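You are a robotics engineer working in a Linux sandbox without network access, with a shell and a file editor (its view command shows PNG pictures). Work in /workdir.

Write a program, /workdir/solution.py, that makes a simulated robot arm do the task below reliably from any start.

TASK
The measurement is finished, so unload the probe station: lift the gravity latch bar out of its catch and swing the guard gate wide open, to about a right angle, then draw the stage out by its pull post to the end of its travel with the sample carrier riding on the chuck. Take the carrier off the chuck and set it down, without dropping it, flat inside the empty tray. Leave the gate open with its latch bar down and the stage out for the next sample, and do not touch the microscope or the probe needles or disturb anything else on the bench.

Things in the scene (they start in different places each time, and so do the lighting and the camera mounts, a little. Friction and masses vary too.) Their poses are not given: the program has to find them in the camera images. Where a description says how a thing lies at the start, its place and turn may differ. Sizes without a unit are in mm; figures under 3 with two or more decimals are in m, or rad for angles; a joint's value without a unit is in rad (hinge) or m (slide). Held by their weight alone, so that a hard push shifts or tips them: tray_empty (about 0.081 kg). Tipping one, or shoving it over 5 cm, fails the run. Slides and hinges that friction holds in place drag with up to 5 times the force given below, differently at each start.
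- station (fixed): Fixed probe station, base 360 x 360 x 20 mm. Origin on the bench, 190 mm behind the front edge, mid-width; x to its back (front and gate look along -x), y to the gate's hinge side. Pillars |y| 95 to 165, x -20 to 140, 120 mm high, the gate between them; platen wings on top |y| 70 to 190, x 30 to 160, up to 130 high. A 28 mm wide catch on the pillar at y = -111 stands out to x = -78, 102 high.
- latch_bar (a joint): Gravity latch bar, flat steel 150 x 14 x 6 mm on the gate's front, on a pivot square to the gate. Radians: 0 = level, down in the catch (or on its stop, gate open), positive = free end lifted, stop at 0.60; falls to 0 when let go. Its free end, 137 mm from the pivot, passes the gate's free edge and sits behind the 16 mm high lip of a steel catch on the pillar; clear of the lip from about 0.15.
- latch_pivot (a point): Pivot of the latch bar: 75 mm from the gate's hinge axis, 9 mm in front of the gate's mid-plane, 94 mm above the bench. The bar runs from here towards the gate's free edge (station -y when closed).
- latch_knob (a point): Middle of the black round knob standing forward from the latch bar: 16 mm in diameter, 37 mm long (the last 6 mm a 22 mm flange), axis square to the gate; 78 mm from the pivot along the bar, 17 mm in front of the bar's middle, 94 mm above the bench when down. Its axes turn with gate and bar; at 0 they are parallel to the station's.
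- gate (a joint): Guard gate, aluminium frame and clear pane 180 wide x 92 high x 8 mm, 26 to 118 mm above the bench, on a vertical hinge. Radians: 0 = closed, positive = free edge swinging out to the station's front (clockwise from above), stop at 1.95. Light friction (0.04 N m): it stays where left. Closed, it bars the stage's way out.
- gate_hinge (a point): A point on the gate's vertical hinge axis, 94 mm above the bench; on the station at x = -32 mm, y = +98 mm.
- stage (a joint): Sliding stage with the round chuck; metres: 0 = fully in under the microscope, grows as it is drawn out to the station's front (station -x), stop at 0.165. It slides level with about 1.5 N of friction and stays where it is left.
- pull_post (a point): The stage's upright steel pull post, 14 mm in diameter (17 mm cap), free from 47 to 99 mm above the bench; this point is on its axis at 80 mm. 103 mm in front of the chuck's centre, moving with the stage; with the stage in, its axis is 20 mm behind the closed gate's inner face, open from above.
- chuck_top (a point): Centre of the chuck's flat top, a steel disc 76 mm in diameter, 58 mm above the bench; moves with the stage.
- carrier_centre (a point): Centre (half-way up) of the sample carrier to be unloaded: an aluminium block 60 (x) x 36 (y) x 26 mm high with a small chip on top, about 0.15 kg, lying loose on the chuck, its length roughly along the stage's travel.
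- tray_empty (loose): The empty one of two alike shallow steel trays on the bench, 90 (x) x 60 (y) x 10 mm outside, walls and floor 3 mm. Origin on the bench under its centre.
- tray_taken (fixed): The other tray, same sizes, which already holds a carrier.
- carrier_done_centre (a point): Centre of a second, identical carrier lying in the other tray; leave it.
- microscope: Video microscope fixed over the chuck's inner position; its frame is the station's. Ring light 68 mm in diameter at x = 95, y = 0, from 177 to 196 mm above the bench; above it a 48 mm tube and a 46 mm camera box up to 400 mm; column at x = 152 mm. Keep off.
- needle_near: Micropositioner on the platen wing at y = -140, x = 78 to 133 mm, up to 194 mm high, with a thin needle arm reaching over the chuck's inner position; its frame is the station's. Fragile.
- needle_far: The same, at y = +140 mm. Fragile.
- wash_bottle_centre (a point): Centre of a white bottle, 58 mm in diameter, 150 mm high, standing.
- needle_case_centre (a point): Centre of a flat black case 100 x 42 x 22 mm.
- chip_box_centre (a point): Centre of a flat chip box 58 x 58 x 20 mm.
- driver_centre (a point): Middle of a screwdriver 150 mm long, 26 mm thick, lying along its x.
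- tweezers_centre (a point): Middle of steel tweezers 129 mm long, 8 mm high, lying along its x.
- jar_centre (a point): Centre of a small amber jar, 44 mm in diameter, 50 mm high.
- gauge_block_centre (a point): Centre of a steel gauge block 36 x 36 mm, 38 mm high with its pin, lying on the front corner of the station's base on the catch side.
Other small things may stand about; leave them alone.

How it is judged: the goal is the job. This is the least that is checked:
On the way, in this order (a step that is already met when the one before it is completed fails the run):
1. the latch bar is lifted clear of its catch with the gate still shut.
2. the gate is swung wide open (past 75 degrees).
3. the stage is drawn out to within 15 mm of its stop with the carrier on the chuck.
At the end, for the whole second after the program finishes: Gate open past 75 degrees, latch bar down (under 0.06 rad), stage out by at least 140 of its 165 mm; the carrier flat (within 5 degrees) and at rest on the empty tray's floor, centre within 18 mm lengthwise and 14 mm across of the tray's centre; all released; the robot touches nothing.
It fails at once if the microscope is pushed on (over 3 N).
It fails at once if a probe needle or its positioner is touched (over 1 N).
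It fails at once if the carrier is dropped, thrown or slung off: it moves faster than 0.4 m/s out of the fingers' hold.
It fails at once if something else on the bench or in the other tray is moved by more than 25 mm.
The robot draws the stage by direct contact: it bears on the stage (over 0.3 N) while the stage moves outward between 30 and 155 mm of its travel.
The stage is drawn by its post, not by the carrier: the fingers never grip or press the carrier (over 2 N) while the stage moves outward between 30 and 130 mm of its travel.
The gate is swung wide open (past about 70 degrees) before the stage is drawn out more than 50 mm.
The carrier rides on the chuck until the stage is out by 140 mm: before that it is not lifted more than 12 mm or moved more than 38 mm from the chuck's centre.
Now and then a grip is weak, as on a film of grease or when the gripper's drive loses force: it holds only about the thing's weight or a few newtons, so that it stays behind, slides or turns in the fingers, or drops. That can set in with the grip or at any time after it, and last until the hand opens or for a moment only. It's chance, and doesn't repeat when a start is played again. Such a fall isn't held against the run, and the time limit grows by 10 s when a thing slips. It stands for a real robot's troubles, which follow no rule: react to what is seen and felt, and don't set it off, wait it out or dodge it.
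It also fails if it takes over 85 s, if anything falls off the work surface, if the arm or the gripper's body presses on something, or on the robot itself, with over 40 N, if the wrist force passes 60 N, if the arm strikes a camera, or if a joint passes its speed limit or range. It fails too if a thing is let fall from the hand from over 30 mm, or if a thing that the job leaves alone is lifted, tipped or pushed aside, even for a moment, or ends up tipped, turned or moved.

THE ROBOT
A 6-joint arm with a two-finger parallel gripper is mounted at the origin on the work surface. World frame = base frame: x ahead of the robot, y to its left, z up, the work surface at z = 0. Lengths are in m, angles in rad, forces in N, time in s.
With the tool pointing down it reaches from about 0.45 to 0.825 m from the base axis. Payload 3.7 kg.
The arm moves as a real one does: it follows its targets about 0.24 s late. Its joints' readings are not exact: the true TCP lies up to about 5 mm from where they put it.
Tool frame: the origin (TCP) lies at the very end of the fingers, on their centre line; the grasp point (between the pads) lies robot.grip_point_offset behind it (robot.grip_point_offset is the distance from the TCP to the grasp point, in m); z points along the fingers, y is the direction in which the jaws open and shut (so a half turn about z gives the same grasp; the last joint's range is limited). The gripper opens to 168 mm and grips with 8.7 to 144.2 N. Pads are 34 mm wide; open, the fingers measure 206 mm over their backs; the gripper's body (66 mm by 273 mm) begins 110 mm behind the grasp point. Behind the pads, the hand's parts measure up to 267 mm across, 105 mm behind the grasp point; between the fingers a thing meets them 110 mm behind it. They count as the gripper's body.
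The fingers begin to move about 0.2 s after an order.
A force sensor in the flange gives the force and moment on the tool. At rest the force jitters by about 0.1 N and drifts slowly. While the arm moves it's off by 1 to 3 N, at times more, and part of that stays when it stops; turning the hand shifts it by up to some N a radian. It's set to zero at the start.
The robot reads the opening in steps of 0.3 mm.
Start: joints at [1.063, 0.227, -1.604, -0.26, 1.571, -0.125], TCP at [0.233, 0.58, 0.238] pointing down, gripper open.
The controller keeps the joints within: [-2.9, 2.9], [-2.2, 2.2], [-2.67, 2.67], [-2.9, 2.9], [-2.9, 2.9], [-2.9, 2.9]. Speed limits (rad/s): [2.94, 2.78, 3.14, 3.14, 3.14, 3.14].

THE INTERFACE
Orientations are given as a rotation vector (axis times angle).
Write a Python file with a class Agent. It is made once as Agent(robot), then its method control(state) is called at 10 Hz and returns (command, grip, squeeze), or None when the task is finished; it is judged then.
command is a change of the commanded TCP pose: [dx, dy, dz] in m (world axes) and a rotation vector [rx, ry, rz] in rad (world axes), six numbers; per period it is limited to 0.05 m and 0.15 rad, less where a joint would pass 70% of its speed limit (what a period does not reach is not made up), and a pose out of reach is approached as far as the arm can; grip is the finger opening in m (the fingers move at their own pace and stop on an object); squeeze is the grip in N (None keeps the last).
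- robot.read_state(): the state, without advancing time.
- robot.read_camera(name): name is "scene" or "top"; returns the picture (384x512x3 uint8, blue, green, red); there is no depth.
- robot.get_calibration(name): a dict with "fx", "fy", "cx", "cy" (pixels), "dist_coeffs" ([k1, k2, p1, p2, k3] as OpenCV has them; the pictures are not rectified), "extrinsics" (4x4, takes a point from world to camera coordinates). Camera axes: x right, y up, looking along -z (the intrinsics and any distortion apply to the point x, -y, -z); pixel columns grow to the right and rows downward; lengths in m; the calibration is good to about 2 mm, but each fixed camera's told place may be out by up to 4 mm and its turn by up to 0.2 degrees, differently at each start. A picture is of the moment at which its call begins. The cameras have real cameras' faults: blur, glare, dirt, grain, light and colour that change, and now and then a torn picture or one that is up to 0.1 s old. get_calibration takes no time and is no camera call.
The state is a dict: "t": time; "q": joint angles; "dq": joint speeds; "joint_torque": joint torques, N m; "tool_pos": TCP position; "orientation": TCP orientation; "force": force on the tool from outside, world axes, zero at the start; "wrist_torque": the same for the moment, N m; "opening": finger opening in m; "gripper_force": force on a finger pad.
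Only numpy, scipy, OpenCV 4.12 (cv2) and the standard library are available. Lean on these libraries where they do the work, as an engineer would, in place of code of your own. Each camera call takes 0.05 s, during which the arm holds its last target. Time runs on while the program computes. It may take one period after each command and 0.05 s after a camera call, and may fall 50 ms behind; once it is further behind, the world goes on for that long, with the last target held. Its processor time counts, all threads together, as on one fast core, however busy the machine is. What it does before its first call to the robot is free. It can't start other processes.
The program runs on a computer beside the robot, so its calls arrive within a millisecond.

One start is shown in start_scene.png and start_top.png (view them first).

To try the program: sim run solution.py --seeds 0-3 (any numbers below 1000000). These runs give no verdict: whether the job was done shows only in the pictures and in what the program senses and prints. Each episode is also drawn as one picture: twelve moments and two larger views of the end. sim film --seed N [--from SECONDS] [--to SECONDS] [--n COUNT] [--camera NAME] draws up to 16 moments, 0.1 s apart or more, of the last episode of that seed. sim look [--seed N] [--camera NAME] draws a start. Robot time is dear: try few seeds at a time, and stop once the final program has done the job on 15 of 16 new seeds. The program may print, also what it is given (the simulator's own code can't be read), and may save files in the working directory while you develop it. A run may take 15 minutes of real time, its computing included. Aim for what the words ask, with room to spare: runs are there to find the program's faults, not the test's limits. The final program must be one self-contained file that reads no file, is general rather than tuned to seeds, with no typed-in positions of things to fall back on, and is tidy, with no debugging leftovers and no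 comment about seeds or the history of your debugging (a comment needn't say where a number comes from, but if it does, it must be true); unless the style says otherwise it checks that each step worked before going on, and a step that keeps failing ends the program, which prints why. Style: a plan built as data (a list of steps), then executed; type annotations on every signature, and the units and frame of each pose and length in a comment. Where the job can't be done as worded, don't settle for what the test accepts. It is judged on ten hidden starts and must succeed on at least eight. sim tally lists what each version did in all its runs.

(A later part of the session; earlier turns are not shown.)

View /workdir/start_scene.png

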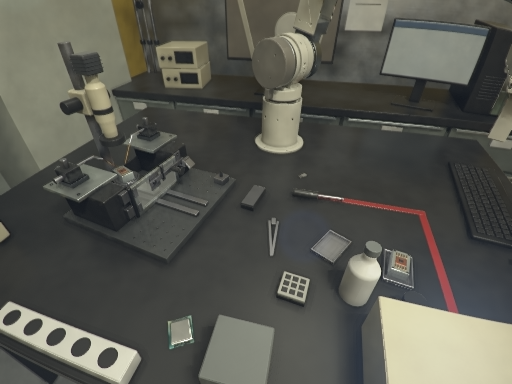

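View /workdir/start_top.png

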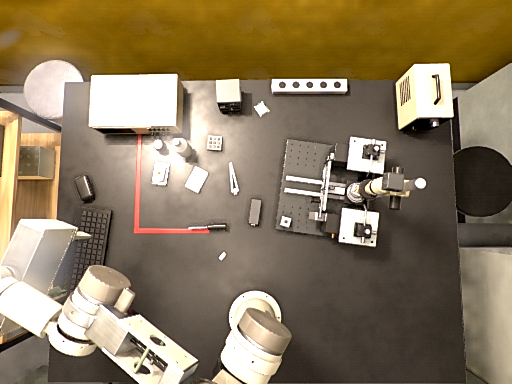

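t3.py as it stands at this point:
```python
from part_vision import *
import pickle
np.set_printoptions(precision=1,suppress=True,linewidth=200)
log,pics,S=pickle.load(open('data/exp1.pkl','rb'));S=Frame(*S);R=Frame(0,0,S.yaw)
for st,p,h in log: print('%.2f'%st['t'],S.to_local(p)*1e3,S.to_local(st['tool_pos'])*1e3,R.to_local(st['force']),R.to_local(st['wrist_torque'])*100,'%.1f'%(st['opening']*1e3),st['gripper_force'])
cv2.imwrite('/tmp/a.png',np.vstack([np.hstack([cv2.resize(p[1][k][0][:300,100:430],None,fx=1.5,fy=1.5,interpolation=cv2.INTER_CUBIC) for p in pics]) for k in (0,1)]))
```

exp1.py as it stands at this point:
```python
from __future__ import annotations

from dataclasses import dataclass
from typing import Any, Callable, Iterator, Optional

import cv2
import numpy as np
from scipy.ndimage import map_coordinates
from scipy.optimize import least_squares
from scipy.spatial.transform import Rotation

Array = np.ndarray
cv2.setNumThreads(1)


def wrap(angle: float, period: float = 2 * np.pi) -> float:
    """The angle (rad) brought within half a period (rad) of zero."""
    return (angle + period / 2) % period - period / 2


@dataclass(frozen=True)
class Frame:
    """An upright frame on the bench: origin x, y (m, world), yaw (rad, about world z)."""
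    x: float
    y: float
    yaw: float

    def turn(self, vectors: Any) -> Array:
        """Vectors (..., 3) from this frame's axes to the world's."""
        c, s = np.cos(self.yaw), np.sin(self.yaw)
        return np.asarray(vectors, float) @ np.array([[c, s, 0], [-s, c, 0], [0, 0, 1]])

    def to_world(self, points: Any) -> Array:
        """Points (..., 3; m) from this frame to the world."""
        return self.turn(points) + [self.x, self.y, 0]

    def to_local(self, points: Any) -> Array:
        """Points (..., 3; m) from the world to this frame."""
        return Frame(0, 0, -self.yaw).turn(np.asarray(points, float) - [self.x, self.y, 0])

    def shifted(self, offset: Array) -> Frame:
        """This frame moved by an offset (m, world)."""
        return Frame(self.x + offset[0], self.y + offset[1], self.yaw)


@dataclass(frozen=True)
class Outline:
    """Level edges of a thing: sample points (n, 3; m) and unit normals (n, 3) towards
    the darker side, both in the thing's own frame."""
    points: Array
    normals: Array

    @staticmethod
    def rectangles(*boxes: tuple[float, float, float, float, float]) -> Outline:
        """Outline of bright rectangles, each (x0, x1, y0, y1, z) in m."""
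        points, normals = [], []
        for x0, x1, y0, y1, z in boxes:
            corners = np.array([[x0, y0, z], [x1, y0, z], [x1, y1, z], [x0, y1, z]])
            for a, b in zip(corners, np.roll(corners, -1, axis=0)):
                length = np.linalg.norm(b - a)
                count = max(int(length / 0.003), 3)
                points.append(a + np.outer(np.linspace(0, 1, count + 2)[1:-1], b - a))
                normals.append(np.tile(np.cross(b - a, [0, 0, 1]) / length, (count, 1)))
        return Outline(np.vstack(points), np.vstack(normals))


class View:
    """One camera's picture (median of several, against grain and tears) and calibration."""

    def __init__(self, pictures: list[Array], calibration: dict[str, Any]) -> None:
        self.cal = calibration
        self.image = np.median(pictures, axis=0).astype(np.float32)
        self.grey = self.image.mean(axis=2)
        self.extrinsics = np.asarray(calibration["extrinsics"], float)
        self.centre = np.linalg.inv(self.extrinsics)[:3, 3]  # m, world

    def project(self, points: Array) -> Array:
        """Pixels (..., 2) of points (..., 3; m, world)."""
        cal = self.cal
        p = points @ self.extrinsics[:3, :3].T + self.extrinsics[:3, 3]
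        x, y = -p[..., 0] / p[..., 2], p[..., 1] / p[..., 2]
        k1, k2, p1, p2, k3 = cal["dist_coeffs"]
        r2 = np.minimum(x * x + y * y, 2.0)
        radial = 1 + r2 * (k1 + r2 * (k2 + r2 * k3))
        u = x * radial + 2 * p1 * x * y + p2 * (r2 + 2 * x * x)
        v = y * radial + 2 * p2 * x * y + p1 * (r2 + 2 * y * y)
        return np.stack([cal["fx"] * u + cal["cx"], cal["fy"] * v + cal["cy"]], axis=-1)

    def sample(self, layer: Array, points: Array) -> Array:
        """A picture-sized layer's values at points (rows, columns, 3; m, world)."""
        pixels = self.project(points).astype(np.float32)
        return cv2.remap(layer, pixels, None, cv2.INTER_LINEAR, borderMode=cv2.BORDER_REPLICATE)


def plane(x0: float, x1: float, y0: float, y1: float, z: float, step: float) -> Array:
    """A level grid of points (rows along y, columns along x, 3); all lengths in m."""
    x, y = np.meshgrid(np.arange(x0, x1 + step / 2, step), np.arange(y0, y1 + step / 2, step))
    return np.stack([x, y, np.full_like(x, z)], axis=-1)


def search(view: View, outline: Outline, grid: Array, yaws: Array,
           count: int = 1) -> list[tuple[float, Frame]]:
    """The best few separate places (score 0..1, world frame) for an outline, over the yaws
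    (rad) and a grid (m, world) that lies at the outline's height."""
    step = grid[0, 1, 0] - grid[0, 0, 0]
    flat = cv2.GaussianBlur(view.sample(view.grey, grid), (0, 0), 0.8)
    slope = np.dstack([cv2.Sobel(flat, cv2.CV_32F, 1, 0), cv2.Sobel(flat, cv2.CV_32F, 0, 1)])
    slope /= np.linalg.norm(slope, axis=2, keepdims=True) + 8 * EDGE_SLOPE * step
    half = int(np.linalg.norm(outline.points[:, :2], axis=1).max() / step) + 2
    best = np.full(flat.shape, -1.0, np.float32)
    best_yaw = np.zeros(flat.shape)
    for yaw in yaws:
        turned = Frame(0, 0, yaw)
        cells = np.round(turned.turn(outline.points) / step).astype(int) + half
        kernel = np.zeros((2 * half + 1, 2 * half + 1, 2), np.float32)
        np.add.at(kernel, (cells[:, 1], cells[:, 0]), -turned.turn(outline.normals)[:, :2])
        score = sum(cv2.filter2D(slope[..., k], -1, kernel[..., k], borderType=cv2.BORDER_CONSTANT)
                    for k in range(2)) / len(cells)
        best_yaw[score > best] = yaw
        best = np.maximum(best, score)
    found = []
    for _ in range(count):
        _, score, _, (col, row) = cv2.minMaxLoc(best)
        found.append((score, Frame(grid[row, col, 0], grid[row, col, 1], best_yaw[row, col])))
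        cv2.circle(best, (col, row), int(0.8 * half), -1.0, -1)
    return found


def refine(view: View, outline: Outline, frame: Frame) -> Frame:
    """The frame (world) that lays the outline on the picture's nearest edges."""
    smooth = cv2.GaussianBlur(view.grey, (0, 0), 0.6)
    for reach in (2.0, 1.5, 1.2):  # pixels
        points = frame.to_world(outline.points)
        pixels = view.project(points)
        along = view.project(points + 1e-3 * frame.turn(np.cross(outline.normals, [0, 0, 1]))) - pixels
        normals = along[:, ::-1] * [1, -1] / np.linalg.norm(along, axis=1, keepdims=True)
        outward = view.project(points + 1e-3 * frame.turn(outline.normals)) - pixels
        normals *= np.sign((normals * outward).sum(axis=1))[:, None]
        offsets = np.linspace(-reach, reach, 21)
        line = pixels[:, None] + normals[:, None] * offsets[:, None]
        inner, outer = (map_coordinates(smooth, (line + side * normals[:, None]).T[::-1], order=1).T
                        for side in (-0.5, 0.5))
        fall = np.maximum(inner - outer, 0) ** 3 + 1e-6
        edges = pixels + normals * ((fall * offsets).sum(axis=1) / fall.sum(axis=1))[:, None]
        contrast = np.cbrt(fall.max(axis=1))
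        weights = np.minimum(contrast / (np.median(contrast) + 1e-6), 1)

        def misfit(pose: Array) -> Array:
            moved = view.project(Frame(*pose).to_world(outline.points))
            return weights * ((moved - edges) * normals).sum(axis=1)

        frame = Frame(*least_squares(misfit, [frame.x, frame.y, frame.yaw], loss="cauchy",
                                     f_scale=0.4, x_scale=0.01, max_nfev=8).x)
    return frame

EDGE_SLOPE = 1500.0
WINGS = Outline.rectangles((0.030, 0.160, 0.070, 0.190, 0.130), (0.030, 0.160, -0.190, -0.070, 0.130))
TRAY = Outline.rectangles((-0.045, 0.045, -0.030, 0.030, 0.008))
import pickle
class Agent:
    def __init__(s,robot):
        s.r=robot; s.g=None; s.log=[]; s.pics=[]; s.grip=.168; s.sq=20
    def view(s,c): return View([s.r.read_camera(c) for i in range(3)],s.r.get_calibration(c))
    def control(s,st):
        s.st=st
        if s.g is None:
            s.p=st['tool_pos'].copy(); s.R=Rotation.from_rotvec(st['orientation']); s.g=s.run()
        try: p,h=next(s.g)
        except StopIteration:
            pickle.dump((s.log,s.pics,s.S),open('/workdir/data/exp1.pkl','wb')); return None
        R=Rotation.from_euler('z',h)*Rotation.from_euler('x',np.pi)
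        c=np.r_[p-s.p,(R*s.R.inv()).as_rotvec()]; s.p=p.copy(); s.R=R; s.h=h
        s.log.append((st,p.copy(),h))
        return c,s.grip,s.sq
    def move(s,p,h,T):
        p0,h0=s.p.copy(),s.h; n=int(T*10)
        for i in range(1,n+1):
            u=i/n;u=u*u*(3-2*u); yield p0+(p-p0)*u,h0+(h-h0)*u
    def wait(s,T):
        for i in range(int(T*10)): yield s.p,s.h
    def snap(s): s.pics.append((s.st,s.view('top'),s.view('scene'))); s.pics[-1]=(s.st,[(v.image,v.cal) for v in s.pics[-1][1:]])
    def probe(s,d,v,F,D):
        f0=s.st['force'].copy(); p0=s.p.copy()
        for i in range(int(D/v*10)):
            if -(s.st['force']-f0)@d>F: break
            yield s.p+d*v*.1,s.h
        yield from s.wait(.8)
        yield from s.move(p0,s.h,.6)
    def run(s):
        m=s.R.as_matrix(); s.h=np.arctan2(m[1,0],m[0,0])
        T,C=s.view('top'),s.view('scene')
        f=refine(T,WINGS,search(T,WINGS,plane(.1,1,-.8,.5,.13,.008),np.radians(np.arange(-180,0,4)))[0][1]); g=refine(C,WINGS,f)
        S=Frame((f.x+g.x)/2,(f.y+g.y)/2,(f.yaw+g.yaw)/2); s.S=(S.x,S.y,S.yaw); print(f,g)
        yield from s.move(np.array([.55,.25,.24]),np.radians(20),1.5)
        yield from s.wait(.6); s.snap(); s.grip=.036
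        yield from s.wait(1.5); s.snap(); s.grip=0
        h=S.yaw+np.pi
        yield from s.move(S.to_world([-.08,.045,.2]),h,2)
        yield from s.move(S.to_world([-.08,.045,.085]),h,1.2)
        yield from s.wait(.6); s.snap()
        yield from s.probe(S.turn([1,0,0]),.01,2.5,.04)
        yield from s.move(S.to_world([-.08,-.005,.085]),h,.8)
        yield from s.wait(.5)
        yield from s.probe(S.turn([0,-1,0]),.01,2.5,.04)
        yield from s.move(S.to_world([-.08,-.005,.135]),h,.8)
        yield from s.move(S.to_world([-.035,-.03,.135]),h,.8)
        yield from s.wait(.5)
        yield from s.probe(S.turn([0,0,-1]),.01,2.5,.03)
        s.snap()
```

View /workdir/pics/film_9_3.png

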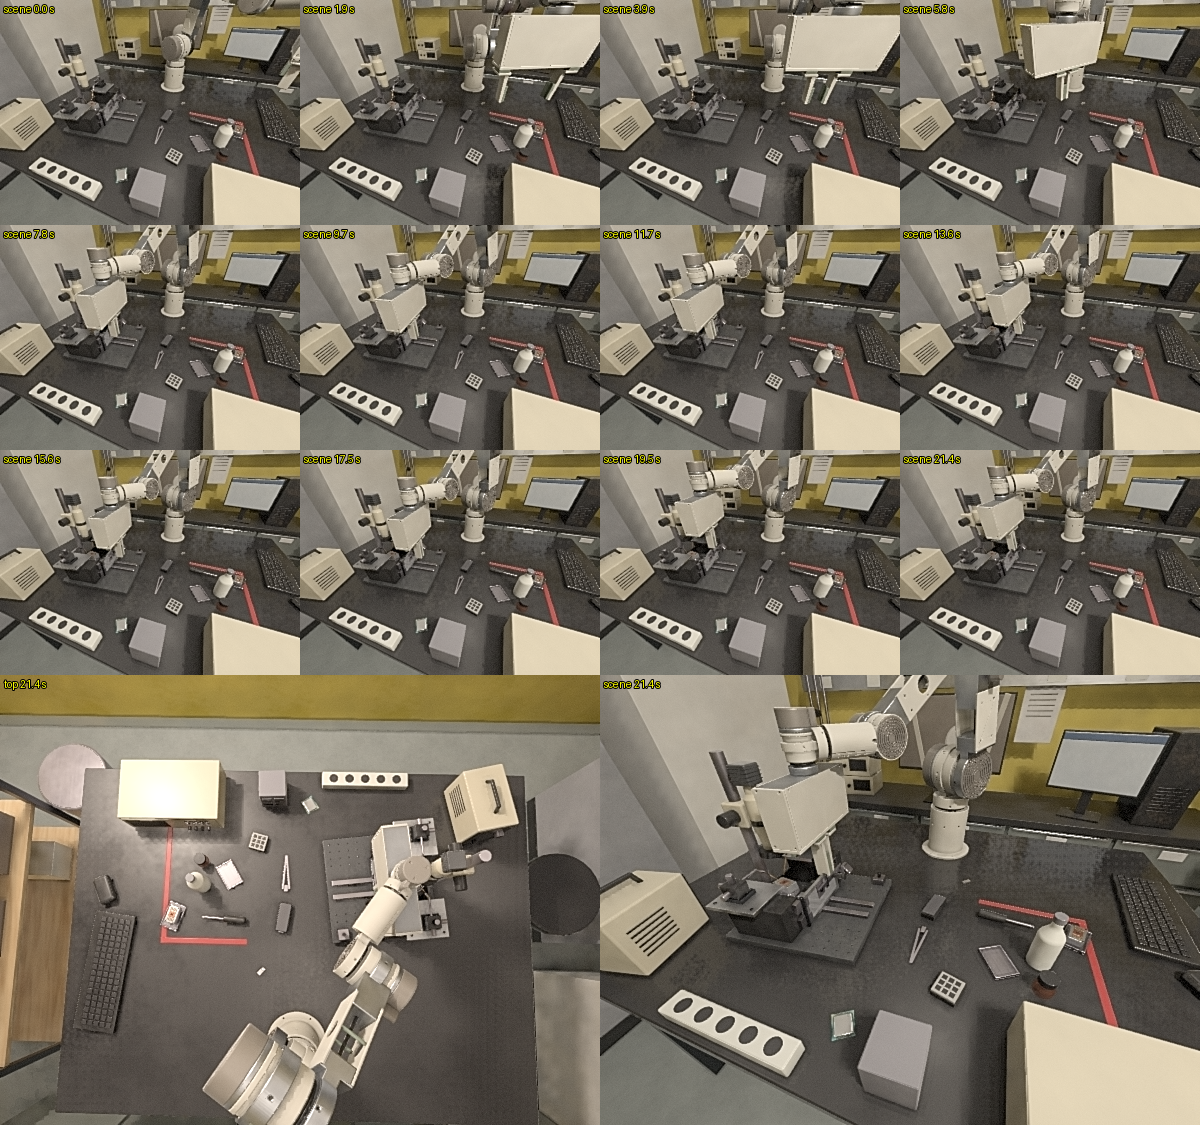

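```bash
cd /workdir; python3 - <<'E'
s=open('exp1.py').read()
s=s.replace("        return c,s.grip","        pickle.dump((s.log,[],s.S),open('/workdir/data/exp1.pkl','wb'))\n        return c,s.grip")
s=s.replace("        yield from s.wait(.8)\n","        yield s.st['tool_pos']-d*.001,s.h\n        yield from s.wait(.5)\n")
s=s.replace("[0,0,-1]),.01,2.5","[0,0,-1]),.005,2.5").replace("-.03,.135","-.03,.127")
open('exp1.py','w').write(s)
E
sim run exp1.py --seeds 3; python3 t3.py
```

View /tmp/a.png

```text
seed 3: ran (23.45 s, 0.15 s of it while the program computed)
  peaks (forces smoothed over 0.04 s; joint_speed as a share of its limit): {'wrist_N': 28.08, 'joint_speed': 0.5}
  printed:
    Frame(x=np.float64(0.5344603935260549), y=np.float64(-0.28720143418791827), yaw=np.float64(-1.4523846607826982)) Frame(x=np.float64(0.5365238316684849), y=np.float64(-0.2816377694206493), yaw=np.float64(-1.452940549092559))
seed 3 drawn, picture: /workdir/pics/film_10_3.png
1 run
0.00 [-888.8 -194.9  238. ] [-893.4 -198.4  238. ] [0. 0. 0.] [-0.1 -0.4  0.3] 168.1 0.0
0.55 [-875.7 -185.   238.1] [-893.4 -198.4  238. ] [-0.1  0.3 -0.1] [-2.   1.  -0.4] 168.1 0.0
0.65 [-855.5 -169.7  238.2] [-892.4 -197.6  238.2] [-1.  -1.1 -0.2] [-9.4 13.   1.4] 168.1 0.0
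0.75 [-829.5 -150.   238.3] [-886.9 -193.6  237.9] [-1.9 -1.5 -0.7] [-15.5  18.    1.4] 168.1 0.0
0.85 [-798.9 -126.9  238.5] [-875.  -184.4  237.9] [-2.9 -1.6 -1.5] [-17.4  16.8   1. ] 168.1 0.0
0.95 [-765.1 -101.3  238.7] [-856.9 -169.9  238.5] [-1.5 -1.  -0.8] [-12.1  14.3   1.6] 168.1 0.0
1.05 [-729.4  -74.3  238.9] [-833.4 -151.3  239.2] [-1.8 -1.1 -2. ] [-10.8  12.3   1.1] 168.1 0.0
1.15 [-693.   -46.7  239.1] [-805.2 -129.2  239.8] [-0.9 -1.4 -0.9] [-8.8  7.7  0.5] 168.1 0.0
1.25 [-657.3  -19.7  239.3] [-773.5 -104.4  240.4] [-0.  -1.2 -0.3] [-6.7  4.   1.3] 168.1 0.0
1.35 [-623.5    5.9  239.5] [-739.4  -78.1  240.9] [ 0.7 -0.7  0.9] [-2.6  1.2 -0.2] 168.1 0.0
1.45 [-592.9   29.   239.6] [-704.2  -51.1  241.3] [ 1.   1.1 -0.2] [-0.7 -3.2  0.2] 168.1 0.0
1.55 [-566.9   48.7  239.8] [-669.   -24.9  241.3] [ 2.2  0.3 -0.9] [ 1.6 -6.6 -0.6] 168.1 0.0
1.65 [-546.7   64.   239.9] [-635.3    0.2  241.7] [ 1.  -0.5 -0. ] [  5.1 -11.   -1.2] 168.1 0.0
1.75 [-533.6   73.9  240. ] [-604.4   23.   241.8] [2.4 1.3 0.6] [  9.1 -13.7  -2.2] 168.1 0.0
1.85 [-529.    77.4  240. ] [-577.5   42.5  241.5] [ 3.2  0.8 -0.2] [ 11.4 -18.6  -1.5] 168.1 0.0
1.95 [-529.    77.4  240. ] [-555.9   57.8  241.2] [ 4.1  1.5 -0.4] [ 14.2 -23.   -2.1] 168.1 0.0
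2.05 [-529.    77.4  240. ] [-541.2   68.   240.8] [ 2.8  0.5 -0.9] [ 13.9 -26.9  -2.3] 168.1 0.0
2.15 [-529.    77.4  240. ] [-534.2   73.3  240.6] [ 2.1  0.3 -0.2] [ 10.  -17.2  -1.2] 168.1 0.0
2.25 [-529.    77.4  240. ] [-532.1   75.4  240.7] [ 0.6 -0.  -0.8] [ 3.2 -5.7 -0.2] 168.1 0.0
2.35 [-529.    77.4  240. ] [-531.5   76.3  241. ] [ 0.7 -0.1 -0.5] [ 0.9 -2.4 -1.4] 168.1 0.0
2.45 [-529.    77.4  240. ] [-531.    76.8  241. ] [ 1.1 -0.1 -0.9] [-0.3 -3.  -1.1] 168.1 0.0
2.55 [-529.    77.4  240. ] [-530.4   77.2  240.9] [ 1.1 -0.2 -0.5] [-0.  -3.9 -1.3] 168.1 0.0
2.95 [-529.    77.4  240. ] [-529.5   77.6  240.6] [ 0.9 -0.3 -0.8] [-0.4 -2.7 -0.6] 168.1 0.0
3.05 [-529.    77.4  240. ] [-529.4   77.6  240.6] [ 1.  -0.1 -0.6] [ 0.7 -3.  -1.8] 168.1 0.0
3.15 [-529.    77.4  240. ] [-529.4   77.6  240.6] [ 1.1  0.1 -0.8] [ 1.  -2.9 -1.5] 158.4 0.0
3.25 [-529.    77.4  240. ] [-529.4   77.6  240.5] [ 0.9  0.1 -0.8] [ 0.3 -2.4 -1.3] 143.5 0.0
3.35 [-529.    77.4  240. ] [-529.4   77.7  240.5] [ 1.1 -0.1 -0.6] [-0.2 -2.7 -0.5] 128.0 0.0
3.45 [-529.    77.4  240. ] [-529.4   77.7  240.5] [ 1.3 -0.1 -0.6] [ 1.  -3.4 -0.6] 112.5 0.0
3.55 [-529.    77.4  240. ] [-529.4   77.7  240.5] [ 1.2 -0.1 -0.4] [ 0.6 -3.  -1.5] 96.7 0.0
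3.65 [-529.    77.4  240. ] [-529.4   77.7  240.5] [ 1.3 -0.1 -0.7] [ 0.  -2.3 -1.1] 81.2 0.0
3.75 [-529.    77.4  240. ] [-529.4   77.7  240.5] [ 0.8 -0.2 -0.9] [ 0.8 -3.3 -1.1] 65.7 0.0
3.85 [-529.    77.4  240. ] [-529.4   77.7  240.5] [ 1.3 -0.3 -0.7] [ 0.3 -2.6 -0.5] 49.9 0.0
3.95 [-529.    77.4  240. ] [-529.4   77.7  240.5] [ 1.2  0.  -0.8] [ 0.3 -2.3 -1. ] 38.3 0.0
4.05 [-529.    77.4  240. ] [-529.4   77.7  240.5] [ 1.1 -0.3 -0.6] [ 0.4 -3.6 -0.9] 36.2 0.0
4.15 [-529.    77.4  240. ] [-529.4   77.7  240.5] [ 1.2 -0.  -0.7] [ 0.3 -2.8 -1.3] 36.2 0.0
4.25 [-529.    77.4  240. ] [-529.3   77.7  240.5] [ 0.7 -0.3 -0.8] [ 0.7 -2.5 -1.5] 35.9 0.0
4.35 [-525.7   77.2  239.7] [-529.4   77.7  240.5] [ 1.  -0.5 -0.8] [ 0.9 -3.4 -1.1] 35.9 0.0
4.75 [-516.4   76.5  238.9] [-529.3   77.7  240.5] [ 1.  -0.2 -0.6] [-0.8 -1.2 -1. ] 35.9 0.0
4.85 [-501.7   75.4  237.6] [-528.5   77.9  240.5] [-0.4 -0.1 -0.3] [ 3.8  6.4 -1. ] 35.9 0.0
4.95 [-482.3   74.   235.8] [-524.6   77.3  239.5] [-0.6 -0.7 -0.9] [ 2.  10.8 -1.1] 26.4 0.0
5.05 [-458.8   72.3  233.7] [-516.1   76.6  238.5] [-0.1  0.7 -0.9] [ 2.  11.6 -1.4] 11.6 0.0
5.15 [-432.    70.4  231.4] [-502.9   75.8  237.6] [-0.3  0.2 -0.6] [ 1.5 10.  -1.2] 1.5 0.0
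5.25 [-402.5   68.3  228.7] [-485.    74.8  236.2] [ 0.8  0.2 -0.2] [ 1.2  9.1 -0.6] 0.6 0.0
5.35 [-370.9   66.   225.9] [-463.    73.5  234.4] [-0.3  1.  -0.3] [ 0.7  6.9 -1.6] 0.6 0.0
5.45 [-338.1   63.6  223. ] [-437.5   71.9  232.4] [0.3 0.8 0.3] [ 1.7  5.5 -1.2] 0.6 0.0
5.55 [-304.5   61.2  220. ] [-409.    70.2  230.1] [ 0.5  1.2 -1.2] [ 1.7  4.2 -1. ] 0.6 0.0
5.65 [-270.9   58.8  217. ] [-378.4   68.2  227.5] [-0.5  0.8  0.3] [ 0.9  2.  -0.2] 0.6 0.0
5.75 [-238.    56.4  214.1] [-346.3   66.1  224.8] [-0.4  0.8  0.1] [ 1.3  0.1 -0.6] 0.6 0.0
5.85 [-206.5   54.1  211.3] [-313.4   63.8  222. ] [ 0.1 -0.1 -1.1] [ 0.2 -1.7 -0.1] 0.6 0.0
5.95 [-177.    52.   208.6] [-280.2   61.5  219.8] [ 0.1  0.6 -0.5] [ 0.3 -4.5 -0.5] 0.6 0.0
6.05 [-150.2   50.1  206.3] [-247.7   58.7  216.5] [ 0.8 -0.7  0.4] [-0.2 -4.8  0.3] 0.6 0.0
6.15 [-126.7   48.4  204.2] [-216.4   55.7  213. ] [ 0.9 -0.6 -0.7] [-0.1 -7.4 -0.1] 0.6 0.0
6.25 [-107.3   47.   202.4] [-186.8   53.4  210.2] [-0.2 -0.4 -0.4] [  0.8 -10.2  -0.3] 0.6 0.0
6.35 [-92.6  45.9 201.1] [-159.7   51.2  207.7] [-1.  -0.7 -1.3] [ -0.3 -11.    0.5] 0.6 0.0
6.45 [-83.3  45.2 200.3] [-135.7   49.1  205.4] [ 1.1 -0.2 -0.7] [ -0.1 -13.8   1.1] 0.6 0.0
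6.55 [-80.  45. 200.] [-115.6   47.3  203.3] [ 0.5 -1.  -1.1] [ -1.4 -15.1   1.1] 0.6 0.0
6.65 [-80.   45.  197.7] [-100.    45.8  201.7] [ 0.2 -0.3 -0.6] [ -0.8 -16.4   1.1] 0.6 0.0
6.75 [-80.   45.  191.5] [-89.5  44.7 200.5] [ 0.4  0.2 -0.3] [ -0.  -17.3   0.5] 0.6 0.0
6.85 [-80.  45. 182.] [-83.9  44.4 199.6] [ 0.4 -1.2 -0.8] [ -2.3 -13.1   1.2] 0.6 0.0
6.95 [-80.   45.  170.2] [-81.4  45.5 198.2] [ 0.  -0.8  0.3] [ 0.9 -8.6  1.4] 0.6 0.0
7.05 [-80.   45.  156.7] [-80.8  46.2 193.2] [ 0.1 -0.   0.9] [ 1.  -3.8 -0.3] 0.6 0.0
7.15 [-80.   45.  142.5] [-80.8  46.  184. ] [-0.3  0.3 -0.6] [-0.2 -1.5  0.9] 0.6 0.0
7.25 [-80.   45.  128.3] [-80.7  45.8 172.5] [ 0.2 -0.5  0.2] [-0.8 -2.4  0.8] 0.6 0.0
7.35 [-80.   45.  114.8] [-80.6  45.7 159.8] [-0.1 -0.8 -0.2] [-0.  -3.9 -0.1] 0.6 0.0
7.45 [-80.  45. 103.] [-80.6  45.7 146.3] [-0.5 -0.9  0.1] [-0.5 -2.7  0.8] 0.6 0.0
7.55 [-80.   45.   93.5] [-80.6  45.6 132.4] [ 0.4 -0.3 -1.2] [ 1.1 -3.6  0.6] 0.6 0.0
7.65 [-80.   45.   87.3] [-80.7  45.4 119.1] [ 0.2 -0.4 -0.2] [ 1.6 -3.6  0.2] 0.6 0.0
7.75 [-80.  45.  85.] [-80.9  45.2 107.1] [-0.4 -0.8 -1. ] [ 0.  -3.1  0.9] 0.6 0.0
7.85 [-80.  45.  85.] [-81.   44.9  97.3] [ 0.7 -0.9 -0.6] [ 0.8 -3.1  0.7] 0.6 0.0
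7.95 [-80.  45.  85.] [-81.   44.9  90.8] [-0.3 -0.7 -0.7] [ 0.9 -2.6  0.2] 0.6 0.0
8.05 [-80.  45.  85.] [-80.7  45.1  87.8] [ 0.2 -0.5 -0.5] [ 0.2 -3.2  0.3] 0.6 0.0
8.15 [-80.  45.  85.] [-80.3  45.4  87.1] [ 0.1 -0.7 -0.5] [-0.4 -3.9  1.3] 0.6 0.0
8.25 [-80.  45.  85.] [-80.2  45.6  86.9] [-0.  -0.6 -0.7] [-0.7 -3.8  0.7] 0.6 0.0
8.35 [-80.  45.  85.] [-80.2  45.6  86.5] [ 0.3 -0.5 -0.5] [-0.3 -3.9  1.1] 0.6 0.0
8.45 [-79.  45.  85.] [-80.3  45.5  86.1] [ 0.2 -0.8 -0.6] [-1.1 -3.7  1.5] 0.6 0.0
8.85 [-78.  45.  85.] [-80.3  45.3  85.6] [-0.1 -0.6 -0.6] [ 0.2 -2.3  1.4] 0.6 0.0
8.95 [-77.  45.  85.] [-80.2  45.1  85.4] [-0.4 -0.6 -0.4] [ 0.8 -2.6  0.7] 0.6 0.0
9.05 [-76.  45.  85.] [-79.8  44.8  85. ] [-0.8 -0.7 -1.2] [-1.8 -0.8  0.8] 0.6 0.0
9.15 [-75.  45.  85.] [-78.7  44.9  85.1] [-0.  -0.7 -0.5] [ 0.1 -2.5  0.4] 0.6 0.0
9.25 [-74.  45.  85.] [-77.6  45.2  85.4] [-0.3 -1.1 -0.2] [ 0.3 -2.9  0.6] 0.6 0.0
9.35 [-73.  45.  85.] [-76.6  45.2  85.5] [-0.6 -1.3 -0.6] [-0.4 -2.9  0.8] 0.6 0.0
9.45 [-72.  45.  85.] [-75.6  45.2  85.5] [-0.  -1.  -0.4] [-0.9 -2.8  1. ] 0.6 0.0
9.55 [-71.  45.  85.] [-74.6  45.2  85.5] [-0.3 -0.7 -0.2] [ 0.1 -3.1 -0.2] 0.6 0.0
9.65 [-70.  45.  85.] [-73.6  45.3  85.5] [-0.2 -0.6 -0.9] [ 0.4 -2.8  0.7] 0.6 0.0
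9.75 [-69.  45.  85.] [-72.6  45.3  85.5] [-0.2 -0.2 -0.1] [ 0.2 -3.   0.9] 0.6 0.0
9.85 [-68.  45.  85.] [-71.6  45.3  85.5] [-0.4 -0.5 -0.5] [-0.3 -2.4  0.3] 0.6 0.0
9.95 [-67.  45.  85.] [-70.6  45.3  85.5] [-0.3 -0.5 -0. ] [ 0.1 -1.9  0.5] 0.6 0.0
10.05 [-66.  45.  85.] [-69.6  45.3  85.5] [-0.7 -0.6 -0.6] [-0.1 -2.3  1. ] 0.6 0.0
10.15 [-65.  45.  85.] [-68.6  45.3  85.5] [-0.3 -0.5 -0.5] [ 0.  -2.   0.4] 0.6 0.0
10.25 [-64.  45.  85.] [-67.6  45.3  85.5] [ 0.1 -0.7 -0.9] [ 0.2 -4.1  0. ] 0.6 0.0
10.35 [-63.  45.  85.] [-66.6  45.3  85.5] [-0.1 -0.9 -0.8] [-0.6 -3.2  0.6] 0.6 0.0
10.45 [-62.  45.  85.] [-65.6  45.3  85.5] [-0.5 -1.2 -0.8] [-1.  -2.4  1.3] 0.6 0.0
10.55 [-61.  45.  85.] [-64.6  45.3  85.5] [-0.7 -0.8 -0.6] [-0.7 -3.1  1.4] 0.6 0.0
10.65 [-60.  45.  85.] [-63.6  45.3  85.5] [-0.6 -1.  -1.3] [ 0.3 -3.1  1.5] 0.6 0.0
10.75 [-59.  45.  85.] [-62.6  45.3  85.5] [-0.2 -0.3 -1.1] [ 0.3 -3.7  0.4] 0.6 0.0
10.85 [-58.  45.  85.] [-61.6  45.3  85.5] [-0.5 -0.4 -0.6] [-0.2 -2.4  0.6] 0.6 0.0
10.95 [-57.  45.  85.] [-60.6  45.3  85.5] [-0.8 -0.7 -0.8] [ 0.4 -2.3  0.5] 0.6 0.0
11.05 [-56.  45.  85.] [-59.7  45.3  85.5] [-1.2 -1.   0.1] [-9.5 32.3 -3.3] 0.6 0.9265786840114743
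11.15 [-60.5  45.4  85.3] [-59.5  45.4  85.3] [-8.8 -5.7  6.5] [-156.5  223.5  -23.1] 0.6 4.478891063772608
11.25 [-60.5  45.4  85.3] [-59.5  45.6  85.1] [-13.5  -8.9   9.6] [-232.1  331.1  -33.6] 0.6 6.623168470105156
11.35 [-60.5  45.4  85.3] [-59.6  45.6  85.1] [-9.9 -6.9  6.1] [-180.1  238.7  -25.7] 0.6 4.760223129414953
11.45 [-60.5  45.4  85.3] [-59.7  45.6  85.1] [-2.8 -2.5 -0.2] [-47.1  48.2  -6.3] 0.6 1.0040120160556398
11.55 [-60.5  45.4  85.3] [-59.8  45.6  85.4] [-0.1 -0.8 -0.9] [ 0.3 -4.5  0.6] 0.6 0.0
11.65 [-60.5  45.4  85.3] [-60.2  45.7  85.6] [-0.4 -0.8 -0.8] [-0.  -3.7  0.8] 0.6 0.0
11.75 [-62.   45.4  85.3] [-60.5  45.7  85.8] [-0.1 -0.9 -1.1] [ 0.2 -2.8  0.7] 0.6 0.0
11.85 [-65.6  45.3  85.2] [-60.7  45.7  85.8] [ 0.  -0.9 -1. ] [-0.4 -4.7  0.6] 0.6 0.0
11.95 [-70.3  45.2  85.2] [-61.2  45.7  85.8] [ 0.  -0.2 -1.1] [ 0.3 -6.1  0.8] 0.6 0.0
12.05 [-75.   45.1  85.1] [-62.8  45.6  85.7] [ 0.7 -0.9 -0.9] [-0.2 -7.2  0.4] 0.6 0.0
12.15 [-78.6  45.   85. ] [-65.9  45.5  85.6] [ 0.5 -0.6 -0.7] [-0.2 -6.1  0.9] 0.6 0.0
12.25 [-80.  45.  85.] [-70.   45.5  85.7] [ 0.6 -0.4 -0.3] [ 0.6 -4.1  0.8] 0.6 0.0
12.35 [-80.   42.9  85. ] [-74.1  45.5  85.8] [-0.1 -0.6 -0.5] [-0.5 -0.8  0.7] 0.6 0.0
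12.45 [-80.   37.2  85. ] [-77.4  45.5  85.8] [ 0.  -0.4 -0.6] [1.7 1.2 1.1] 0.6 0.0
12.55 [-80.   29.2  85. ] [-79.2  44.8  85.6] [-0.3 -0.3 -0.6] [5.2 0.  1.3] 0.6 0.0
12.65 [-80.  20.  85.] [-80.4  42.3  85.2] [ 0.4  0.2 -0.8] [ 8.1 -1.8 -0.2] 0.6 0.0
12.75 [-80.   10.8  85. ] [-80.9  37.3  85.1] [ 0.2  0.3 -0.8] [ 6.3 -1.6  0.8] 0.6 0.0
12.85 [-80.    2.8  85. ] [-80.6  30.2  85.3] [ 0.1  0.1 -1.1] [ 2.9 -2.9 -0.6] 0.6 0.0
12.95 [-80.   -2.9  85. ] [-80.3  21.9  85.7] [-0.1  0.8 -0.9] [ 1.3 -4.3  0.2] 0.6 0.0
13.05 [-80.  -5.  85.] [-80.   13.6  86. ] [-0.3 -0.4 -0.7] [-2.6 -4.   0.3] 0.6 0.0
13.15 [-80.  -5.  85.] [-80.    6.1  86.1] [ 0.1 -0.3 -1. ] [-6.  -3.6 -0.2] 0.6 0.0
13.25 [-80.  -5.  85.] [-79.9   0.8  86.1] [ 0.3 -1.2 -0.7] [-7.9 -4.2  0.2] 0.6 0.0
13.35 [-80.  -5.  85.] [-80.   -2.2  86. ] [ 0.1 -0.6 -0.5] [-4.8 -3.8  0.4] 0.6 0.0
13.45 [-80.  -5.  85.] [-80.3  -3.5  85.6] [-0.1 -0.5 -0.7] [-1.6 -3.2  0.2] 0.6 0.0
13.55 [-80.  -5.  85.] [-80.5  -4.2  85.3] [-0.4 -0.1 -0.7] [-0.5 -3.  -0. ] 0.6 0.0
13.65 [-80.  -6.  85.] [-80.5  -4.5  85.2] [-0.5  0.4 -0.9] [ 0.1 -3.3  0.5] 0.6 0.0
13.75 [-80.  -7.  85.] [-80.5  -4.6  85.3] [-0.1 -0.2 -0.4] [ 1.5 -3.5  0.2] 0.6 0.0
13.85 [-80.  -8.  85.] [-80.5  -4.9  85.4] [ 0.2 -0.1 -0.6] [ 2.3 -3.7  0.1] 0.6 0.0
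13.95 [-80.  -9.  85.] [-80.5  -5.7  85.4] [-0.5 -0.2 -0.5] [ 1.  -2.9  0.4] 0.6 0.0
14.05 [-80. -10.  85.] [-80.4  -6.6  85.5] [-0.5 -0.5 -0.4] [ 0.6 -3.   0.2] 0.6 0.0
14.15 [-80. -11.  85.] [-80.4  -7.5  85.6] [-0.4 -0.6 -0.6] [-0.2 -3.2  0.3] 0.6 0.0
14.25 [-80. -12.  85.] [-80.3  -8.5  85.6] [-0.4 -0.3 -0.8] [-0.2 -3.9  0.5] 0.6 0.0
14.35 [-80. -13.  85.] [-80.4  -9.5  85.6] [ 0.2  0.1 -0.9] [ 0.5 -3.5 -0.4] 0.6 0.0
14.45 [-80. -14.  85.] [-80.3 -10.5  85.5] [ 0.  -0.4 -1. ] [ 0.5 -3.9  0.4] 0.6 0.0
14.55 [-80. -15.  85.] [-80.3 -11.5  85.5] [-0.2 -0.7 -0.8] [-0.2 -3.5  1.2] 0.6 0.0
14.65 [-80. -16.  85.] [-80.3 -12.5  85.5] [ 0.1 -0.9 -0.9] [-1.  -3.7  1.3] 0.6 0.0
14.75 [-80. -17.  85.] [-80.3 -13.5  85.5] [-0.7 -0.7 -0.9] [-0.7 -3.5  0.4] 0.6 0.0
14.85 [-80. -18.  85.] [-80.3 -14.5  85.5] [ 0.1 -0.7 -0.4] [ 0.3 -3.9 -0. ] 0.6 0.0
14.95 [-80. -19.  85.] [-80.3 -15.5  85.5] [-0.3 -0.4 -0.7] [ 0.3 -3.7  0.9] 0.6 0.0
15.05 [-80. -20.  85.] [-80.3 -16.5  85.5] [ 0.6 -1.  -0.9] [-0.1 -4.6  0.8] 0.6 0.0
15.15 [-80. -21.  85.] [-80.3 -17.5  85.5] [ 0.1 -0.  -0.3] [ 0.5 -3.3 -0.1] 0.6 0.0
15.25 [-80. -22.  85.] [-80.3 -18.5  85.5] [-0.1 -0.3 -0.2] [ 0.2 -2.3  0.6] 0.6 0.0
15.35 [-80. -23.  85.] [-80.3 -19.5  85.5] [-0.  -0.2 -0.6] [ 0.8 -3.2  0.1] 0.6 0.0
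15.45 [-80. -24.  85.] [-80.3 -20.5  85.5] [ 0.3 -0.3 -0.6] [ 0.5 -3.9 -0.4] 0.6 0.0
15.55 [-80. -25.  85.] [-80.3 -21.5  85.5] [ 0.1  0.  -1.1] [ 0.4 -4.  -0.4] 0.6 0.0
15.65 [-80. -26.  85.] [-80.3 -22.5  85.5] [-0.2  0.5 -0.2] [ 1.  -3.4  0.5] 0.6 0.0
15.75 [-80. -27.  85.] [-80.3 -23.5  85.5] [ 0.1  0.7 -0.5] [ 1.5 -3.8 -0.7] 0.6 0.0
15.85 [-80.3 -23.3  85.6] [-80.3 -24.3  85.6] [ 0.6  4.6 -1.9] [126.6 -12.6   1.4] 0.6 2.3290903442830313
15.95 [-80.3 -23.3  85.6] [-80.4 -24.4  86.2] [ 1.4  7.9 -1.3] [219.4 -36.4   5.2] 0.3 4.018031421583146
16.05 [-80.3 -23.3  85.6] [-80.3 -24.4  86.5] [ 0.6  6.2 -2. ] [172.2  -8.6   2. ] 0.3 3.1439844996202737
16.15 [-80.3 -23.3  85.6] [-80.3 -24.2  86.5] [ 0.4  1.8 -1.5] [54.  -8.1  1. ] 0.6 0.9575216986559099
16.25 [-80.3 -23.3  85.6] [-80.3 -24.   86.3] [ 0.1 -0.3 -0. ] [ 2.9 -1.6  0.3] 0.6 0.06325553881310952
16.35 [-80.3 -23.3  85.6] [-80.4 -23.7  86.1] [ 0.1 -0.2 -0.4] [ 0.6 -3.3  0.5] 0.6 0.0
16.45 [-80.3 -22.   85.6] [-80.5 -23.5  86.1] [ 0.2 -0.5 -0.1] [ 0.  -3.3 -0.1] 0.6 0.0
16.55 [-80.2 -18.6  85.5] [-80.6 -23.3  86.2] [ 0.2 -0.7 -0.4] [-1.  -3.   0.7] 0.6 0.0
16.65 [-80.2 -14.2  85.3] [-80.5 -22.7  86.3] [-0.  -1.3 -0.4] [-4.1 -2.9  0.5] 0.6 0.0
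16.75 [-80.1  -9.8  85.2] [-80.4 -21.1  86.4] [ 0.4 -1.4 -0.8] [-5.5 -3.7  0.6] 0.6 0.0
16.85 [-80.   -6.4  85. ] [-80.4 -18.2  86.2] [-0.1 -1.1 -1.2] [-3.4 -4.2  1. ] 0.6 0.0
16.95 [-80.  -5.  85.] [-80.4 -14.5  85.9] [-0.7 -1.2 -0.2] [-1.4 -3.6  0.8] 0.6 0.0
17.05 [-80.   -5.   87.1] [-80.5 -10.8  85.5] [-0.5 -0.5 -0.4] [ 2.3 -3.3  1. ] 0.6 0.0
17.15 [-80.   -5.   92.8] [-80.6  -7.9  85.2] [-0.2 -0.  -0.6] [ 5.  -3.3 -0.1] 0.6 0.0
17.25 [-80.   -5.  100.8] [-80.7  -6.4  85.6] [-0.3 -0.5 -0.8] [ 1.7 -2.2  0.6] 0.6 0.0
17.35 [-80.  -5. 110.] [-80.8  -6.1  87.3] [-0.3 -0.6 -1.3] [ 1.1 -2.4  0.7] 0.6 0.0
17.45 [-80.   -5.  119.2] [-80.7  -5.7  92.4] [ 0.2 -0.2 -2.3] [ 0.8 -3.8 -0.1] 0.6 0.0
17.55 [-80.   -5.  127.2] [-80.3  -5.1 100.3] [ 0.  -0.7 -1.2] [ 0.9 -3.5  0.6] 0.6 0.0
17.65 [-80.   -5.  132.9] [-80.   -4.6 109.3] [ 0.3 -0.3 -1.2] [ 0.1 -3.9  0.6] 0.6 0.0
17.75 [-80.  -5. 135.] [-79.9  -4.3 118.1] [ 0.1 -0.1 -0.5] [-0.5 -2.1  0.2] 0.6 0.0
17.85 [-78.1  -6.1 134.7] [-79.9  -4.3 125.6] [-1.4 -1.  -0.3] [-0.7 -2.4  0.1] 0.6 0.0
17.95 [-73.   -8.9 133.8] [-79.9  -4.2 131. ] [-0.2 -0.7 -0.3] [-0.2 -3.2  0.5] 0.6 0.0
18.05 [-65.8 -12.9 132.5] [-80.   -4.5 133.5] [ 0.  -0.7 -0.7] [ 2.   1.  -0.1] 0.6 0.0
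18.15 [-57.5 -17.5 131. ] [-78.3  -5.8 133.9] [-0.   0.5 -0.2] [5.  4.7 0.1] 0.6 0.0
18.25 [-49.2 -22.1 129.5] [-73.7  -8.4 133.8] [-0.7  0.3 -0.5] [3.6 2.  0.5] 0.6 0.0
18.35 [-42.  -26.1 128.2] [-66.8 -11.9 133.5] [-1.1  0.1 -0.1] [2.7 0.2 0. ] 0.6 0.0
18.45 [-36.9 -28.9 127.3] [-58.9 -15.9 132.5] [-0.6 -0.2 -0.3] [ 0.5 -3.7  0.3] 0.6 0.0
18.55 [-35. -30. 127.] [-51.4 -20.5 130.7] [-0.7  0.2 -0.8] [-1.9 -5.   0.5] 0.6 0.0
18.65 [-35. -30. 127.] [-44.7 -24.4 129.2] [-0.2 -0.6 -0.9] [-3.1 -8.3  0.8] 0.6 0.0
18.75 [-35. -30. 127.] [-39.9 -27.2 128.3] [ 0.3 -0.7 -1.1] [-3.5 -9.9  0.2] 0.6 0.0
18.85 [-35. -30. 127.] [-37.4 -28.6 127.8] [-0.1 -0.6 -0.7] [-2.1 -7.7  0.4] 0.6 0.0
18.95 [-35. -30. 127.] [-36.4 -29.1 127.7] [-0.3 -0.4 -0.7] [-0.8 -4.8  0.6] 0.6 0.0
19.05 [-35. -30. 127.] [-36.1 -29.2 127.7] [-0.3 -0.4 -0.7] [ 0.1 -4.1  0.8] 0.6 0.0
19.15 [-35.  -30.  126.5] [-35.9 -29.3 127.7] [-0.3 -0.4 -0.8] [ 0.4 -3.6 -0.2] 0.6 0.0
19.25 [-35. -30. 126.] [-35.7 -29.5 127.6] [-0.1 -0.4 -0.3] [ 0.6 -3.3  0.9] 0.6 0.0
19.35 [-35.  -30.  125.5] [-35.6 -29.5 127.5] [-0.2 -0.7 -0.1] [ 0.3 -3.   0.8] 0.6 0.0
19.45 [-35. -30. 125.] [-35.5 -29.6 127.1] [-0.  -0.6 -0.2] [-0.1 -3.6  0.5] 0.6 0.0
19.55 [-35.  -30.  124.5] [-35.5 -29.7 126.6] [ 0.1 -0.2 -0.5] [-0.  -4.4  0.4] 0.6 0.0
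19.65 [-35. -30. 124.] [-35.5 -29.7 126.1] [ 0.1 -0.1 -0.2] [ 0.9 -3.7  0.6] 0.6 0.0
19.75 [-35.  -30.  123.5] [-35.4 -29.7 125.6] [-0.2 -0.3 -0.1] [ 0.8 -3.3 -0. ] 0.6 0.0
19.85 [-35. -30. 123.] [-35.4 -29.7 125.1] [ 0.1 -0.1 -0.2] [ 0.5 -3.6  0.4] 0.6 0.0
19.95 [-35.  -30.  122.5] [-35.4 -29.7 124.7] [-0.6 -0.3 -0. ] [ 0.6 -2.2 -0.1] 0.6 0.0
20.05 [-35. -30. 122.] [-35.4 -29.7 124.2] [-0.5 -0.4  0.1] [ 0.2 -2.2  0.6] 0.6 0.0
20.15 [-35.  -30.  121.5] [-35.4 -29.7 123.7] [-0.1 -0.8 -0.3] [ 0.5 -2.9  0.7] 0.6 0.0
20.25 [-35. -30. 121.] [-35.4 -29.7 123.2] [ 0.  -0.8 -0.3] [ 0.1 -3.5  0.9] 0.6 0.0
20.35 [-35.  -30.  120.5] [-35.4 -29.7 122.7] [-0.6 -1.4 -0.4] [-0.3 -2.2  0.8] 0.6 0.0
20.45 [-35. -30. 120.] [-35.4 -29.7 122.2] [-0.1 -1.1 -0.6] [ 0.  -2.9  0.6] 0.6 0.0
20.55 [-35.  -30.  119.5] [-35.4 -29.7 121.7] [-0.1 -0.6 -0.3] [-0.6 -3.1 -0.1] 0.6 0.0
20.65 [-35.3 -29.6 122.4] [-35.3 -29.6 121.4] [ -8.1 -10.2  14.5] [-253.3  216.5    6.2] 0.3 7.424480059811458
20.75 [-35.3 -29.6 122.4] [-35.2 -29.6 121.4] [-12.2 -15.1  21.3] [-375.9  326.4    9.9] 0.3 10.836931431239236
20.85 [-35.3 -29.6 122.4] [-35.2 -29.6 121.4] [ -9.8 -12.1  20.1] [-299.9  263.2    6.8] 0.3 10.193292757210687
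20.95 [-35.3 -29.6 122.4] [-35.4 -29.8 121.6] [-0.1  1.4  2.1] [49.9 -4.9  1.3] 0.6 1.0844307125955766
21.05 [-35.3 -29.6 122.4] [-35.5 -29.9 121.6] [0.8 0.5 0.6] [ 25.4 -23.8  -0. ] 0.6 0.5396145389191864
21.15 [-35.3 -29.6 122.4] [-35.7 -30.1 121.7] [-0.1 -0.6 -0.4] [ 0.3 -3.2  1. ] 0.6 0.0
21.25 [-35.2 -29.7 122.8] [-35.6 -30.  122.1] [ 0.2 -0.6 -0.3] [ 0.5 -3.2  0.5] 0.6 0.0
21.35 [-35.2 -29.7 123.6] [-35.4 -29.8 122.5] [ 0.1 -0.6 -0.4] [ 0.3 -4.9  0.1] 0.6 0.0
21.45 [-35.1 -29.8 124.7] [-35.5 -29.7 122.8] [ 0.2 -0.4 -0.2] [ 0.4 -3.5  0.1] 0.6 0.0
21.55 [-35.1 -29.9 125.8] [-35.6 -29.6 123.2] [ 0.1 -0.6 -0.5] [ 0.4 -3.5  1.2] 0.6 0.0
21.65 [-35.  -30.  126.7] [-35.6 -29.6 124. ] [ 0.2 -0.6 -0.8] [ 0.  -2.9  0.5] 0.6 0.0
21.75 [-35. -30. 127.] [-35.5 -29.6 125.1] [-0.3 -0.7 -0.3] [ 0.1 -3.1  0.4] 0.6 0.0
[ WARN:0@0.291] global loadsave.cpp:1063 imwrite_ Unsupported depth image for selected encoder is fallbacked to CV_8U.
```

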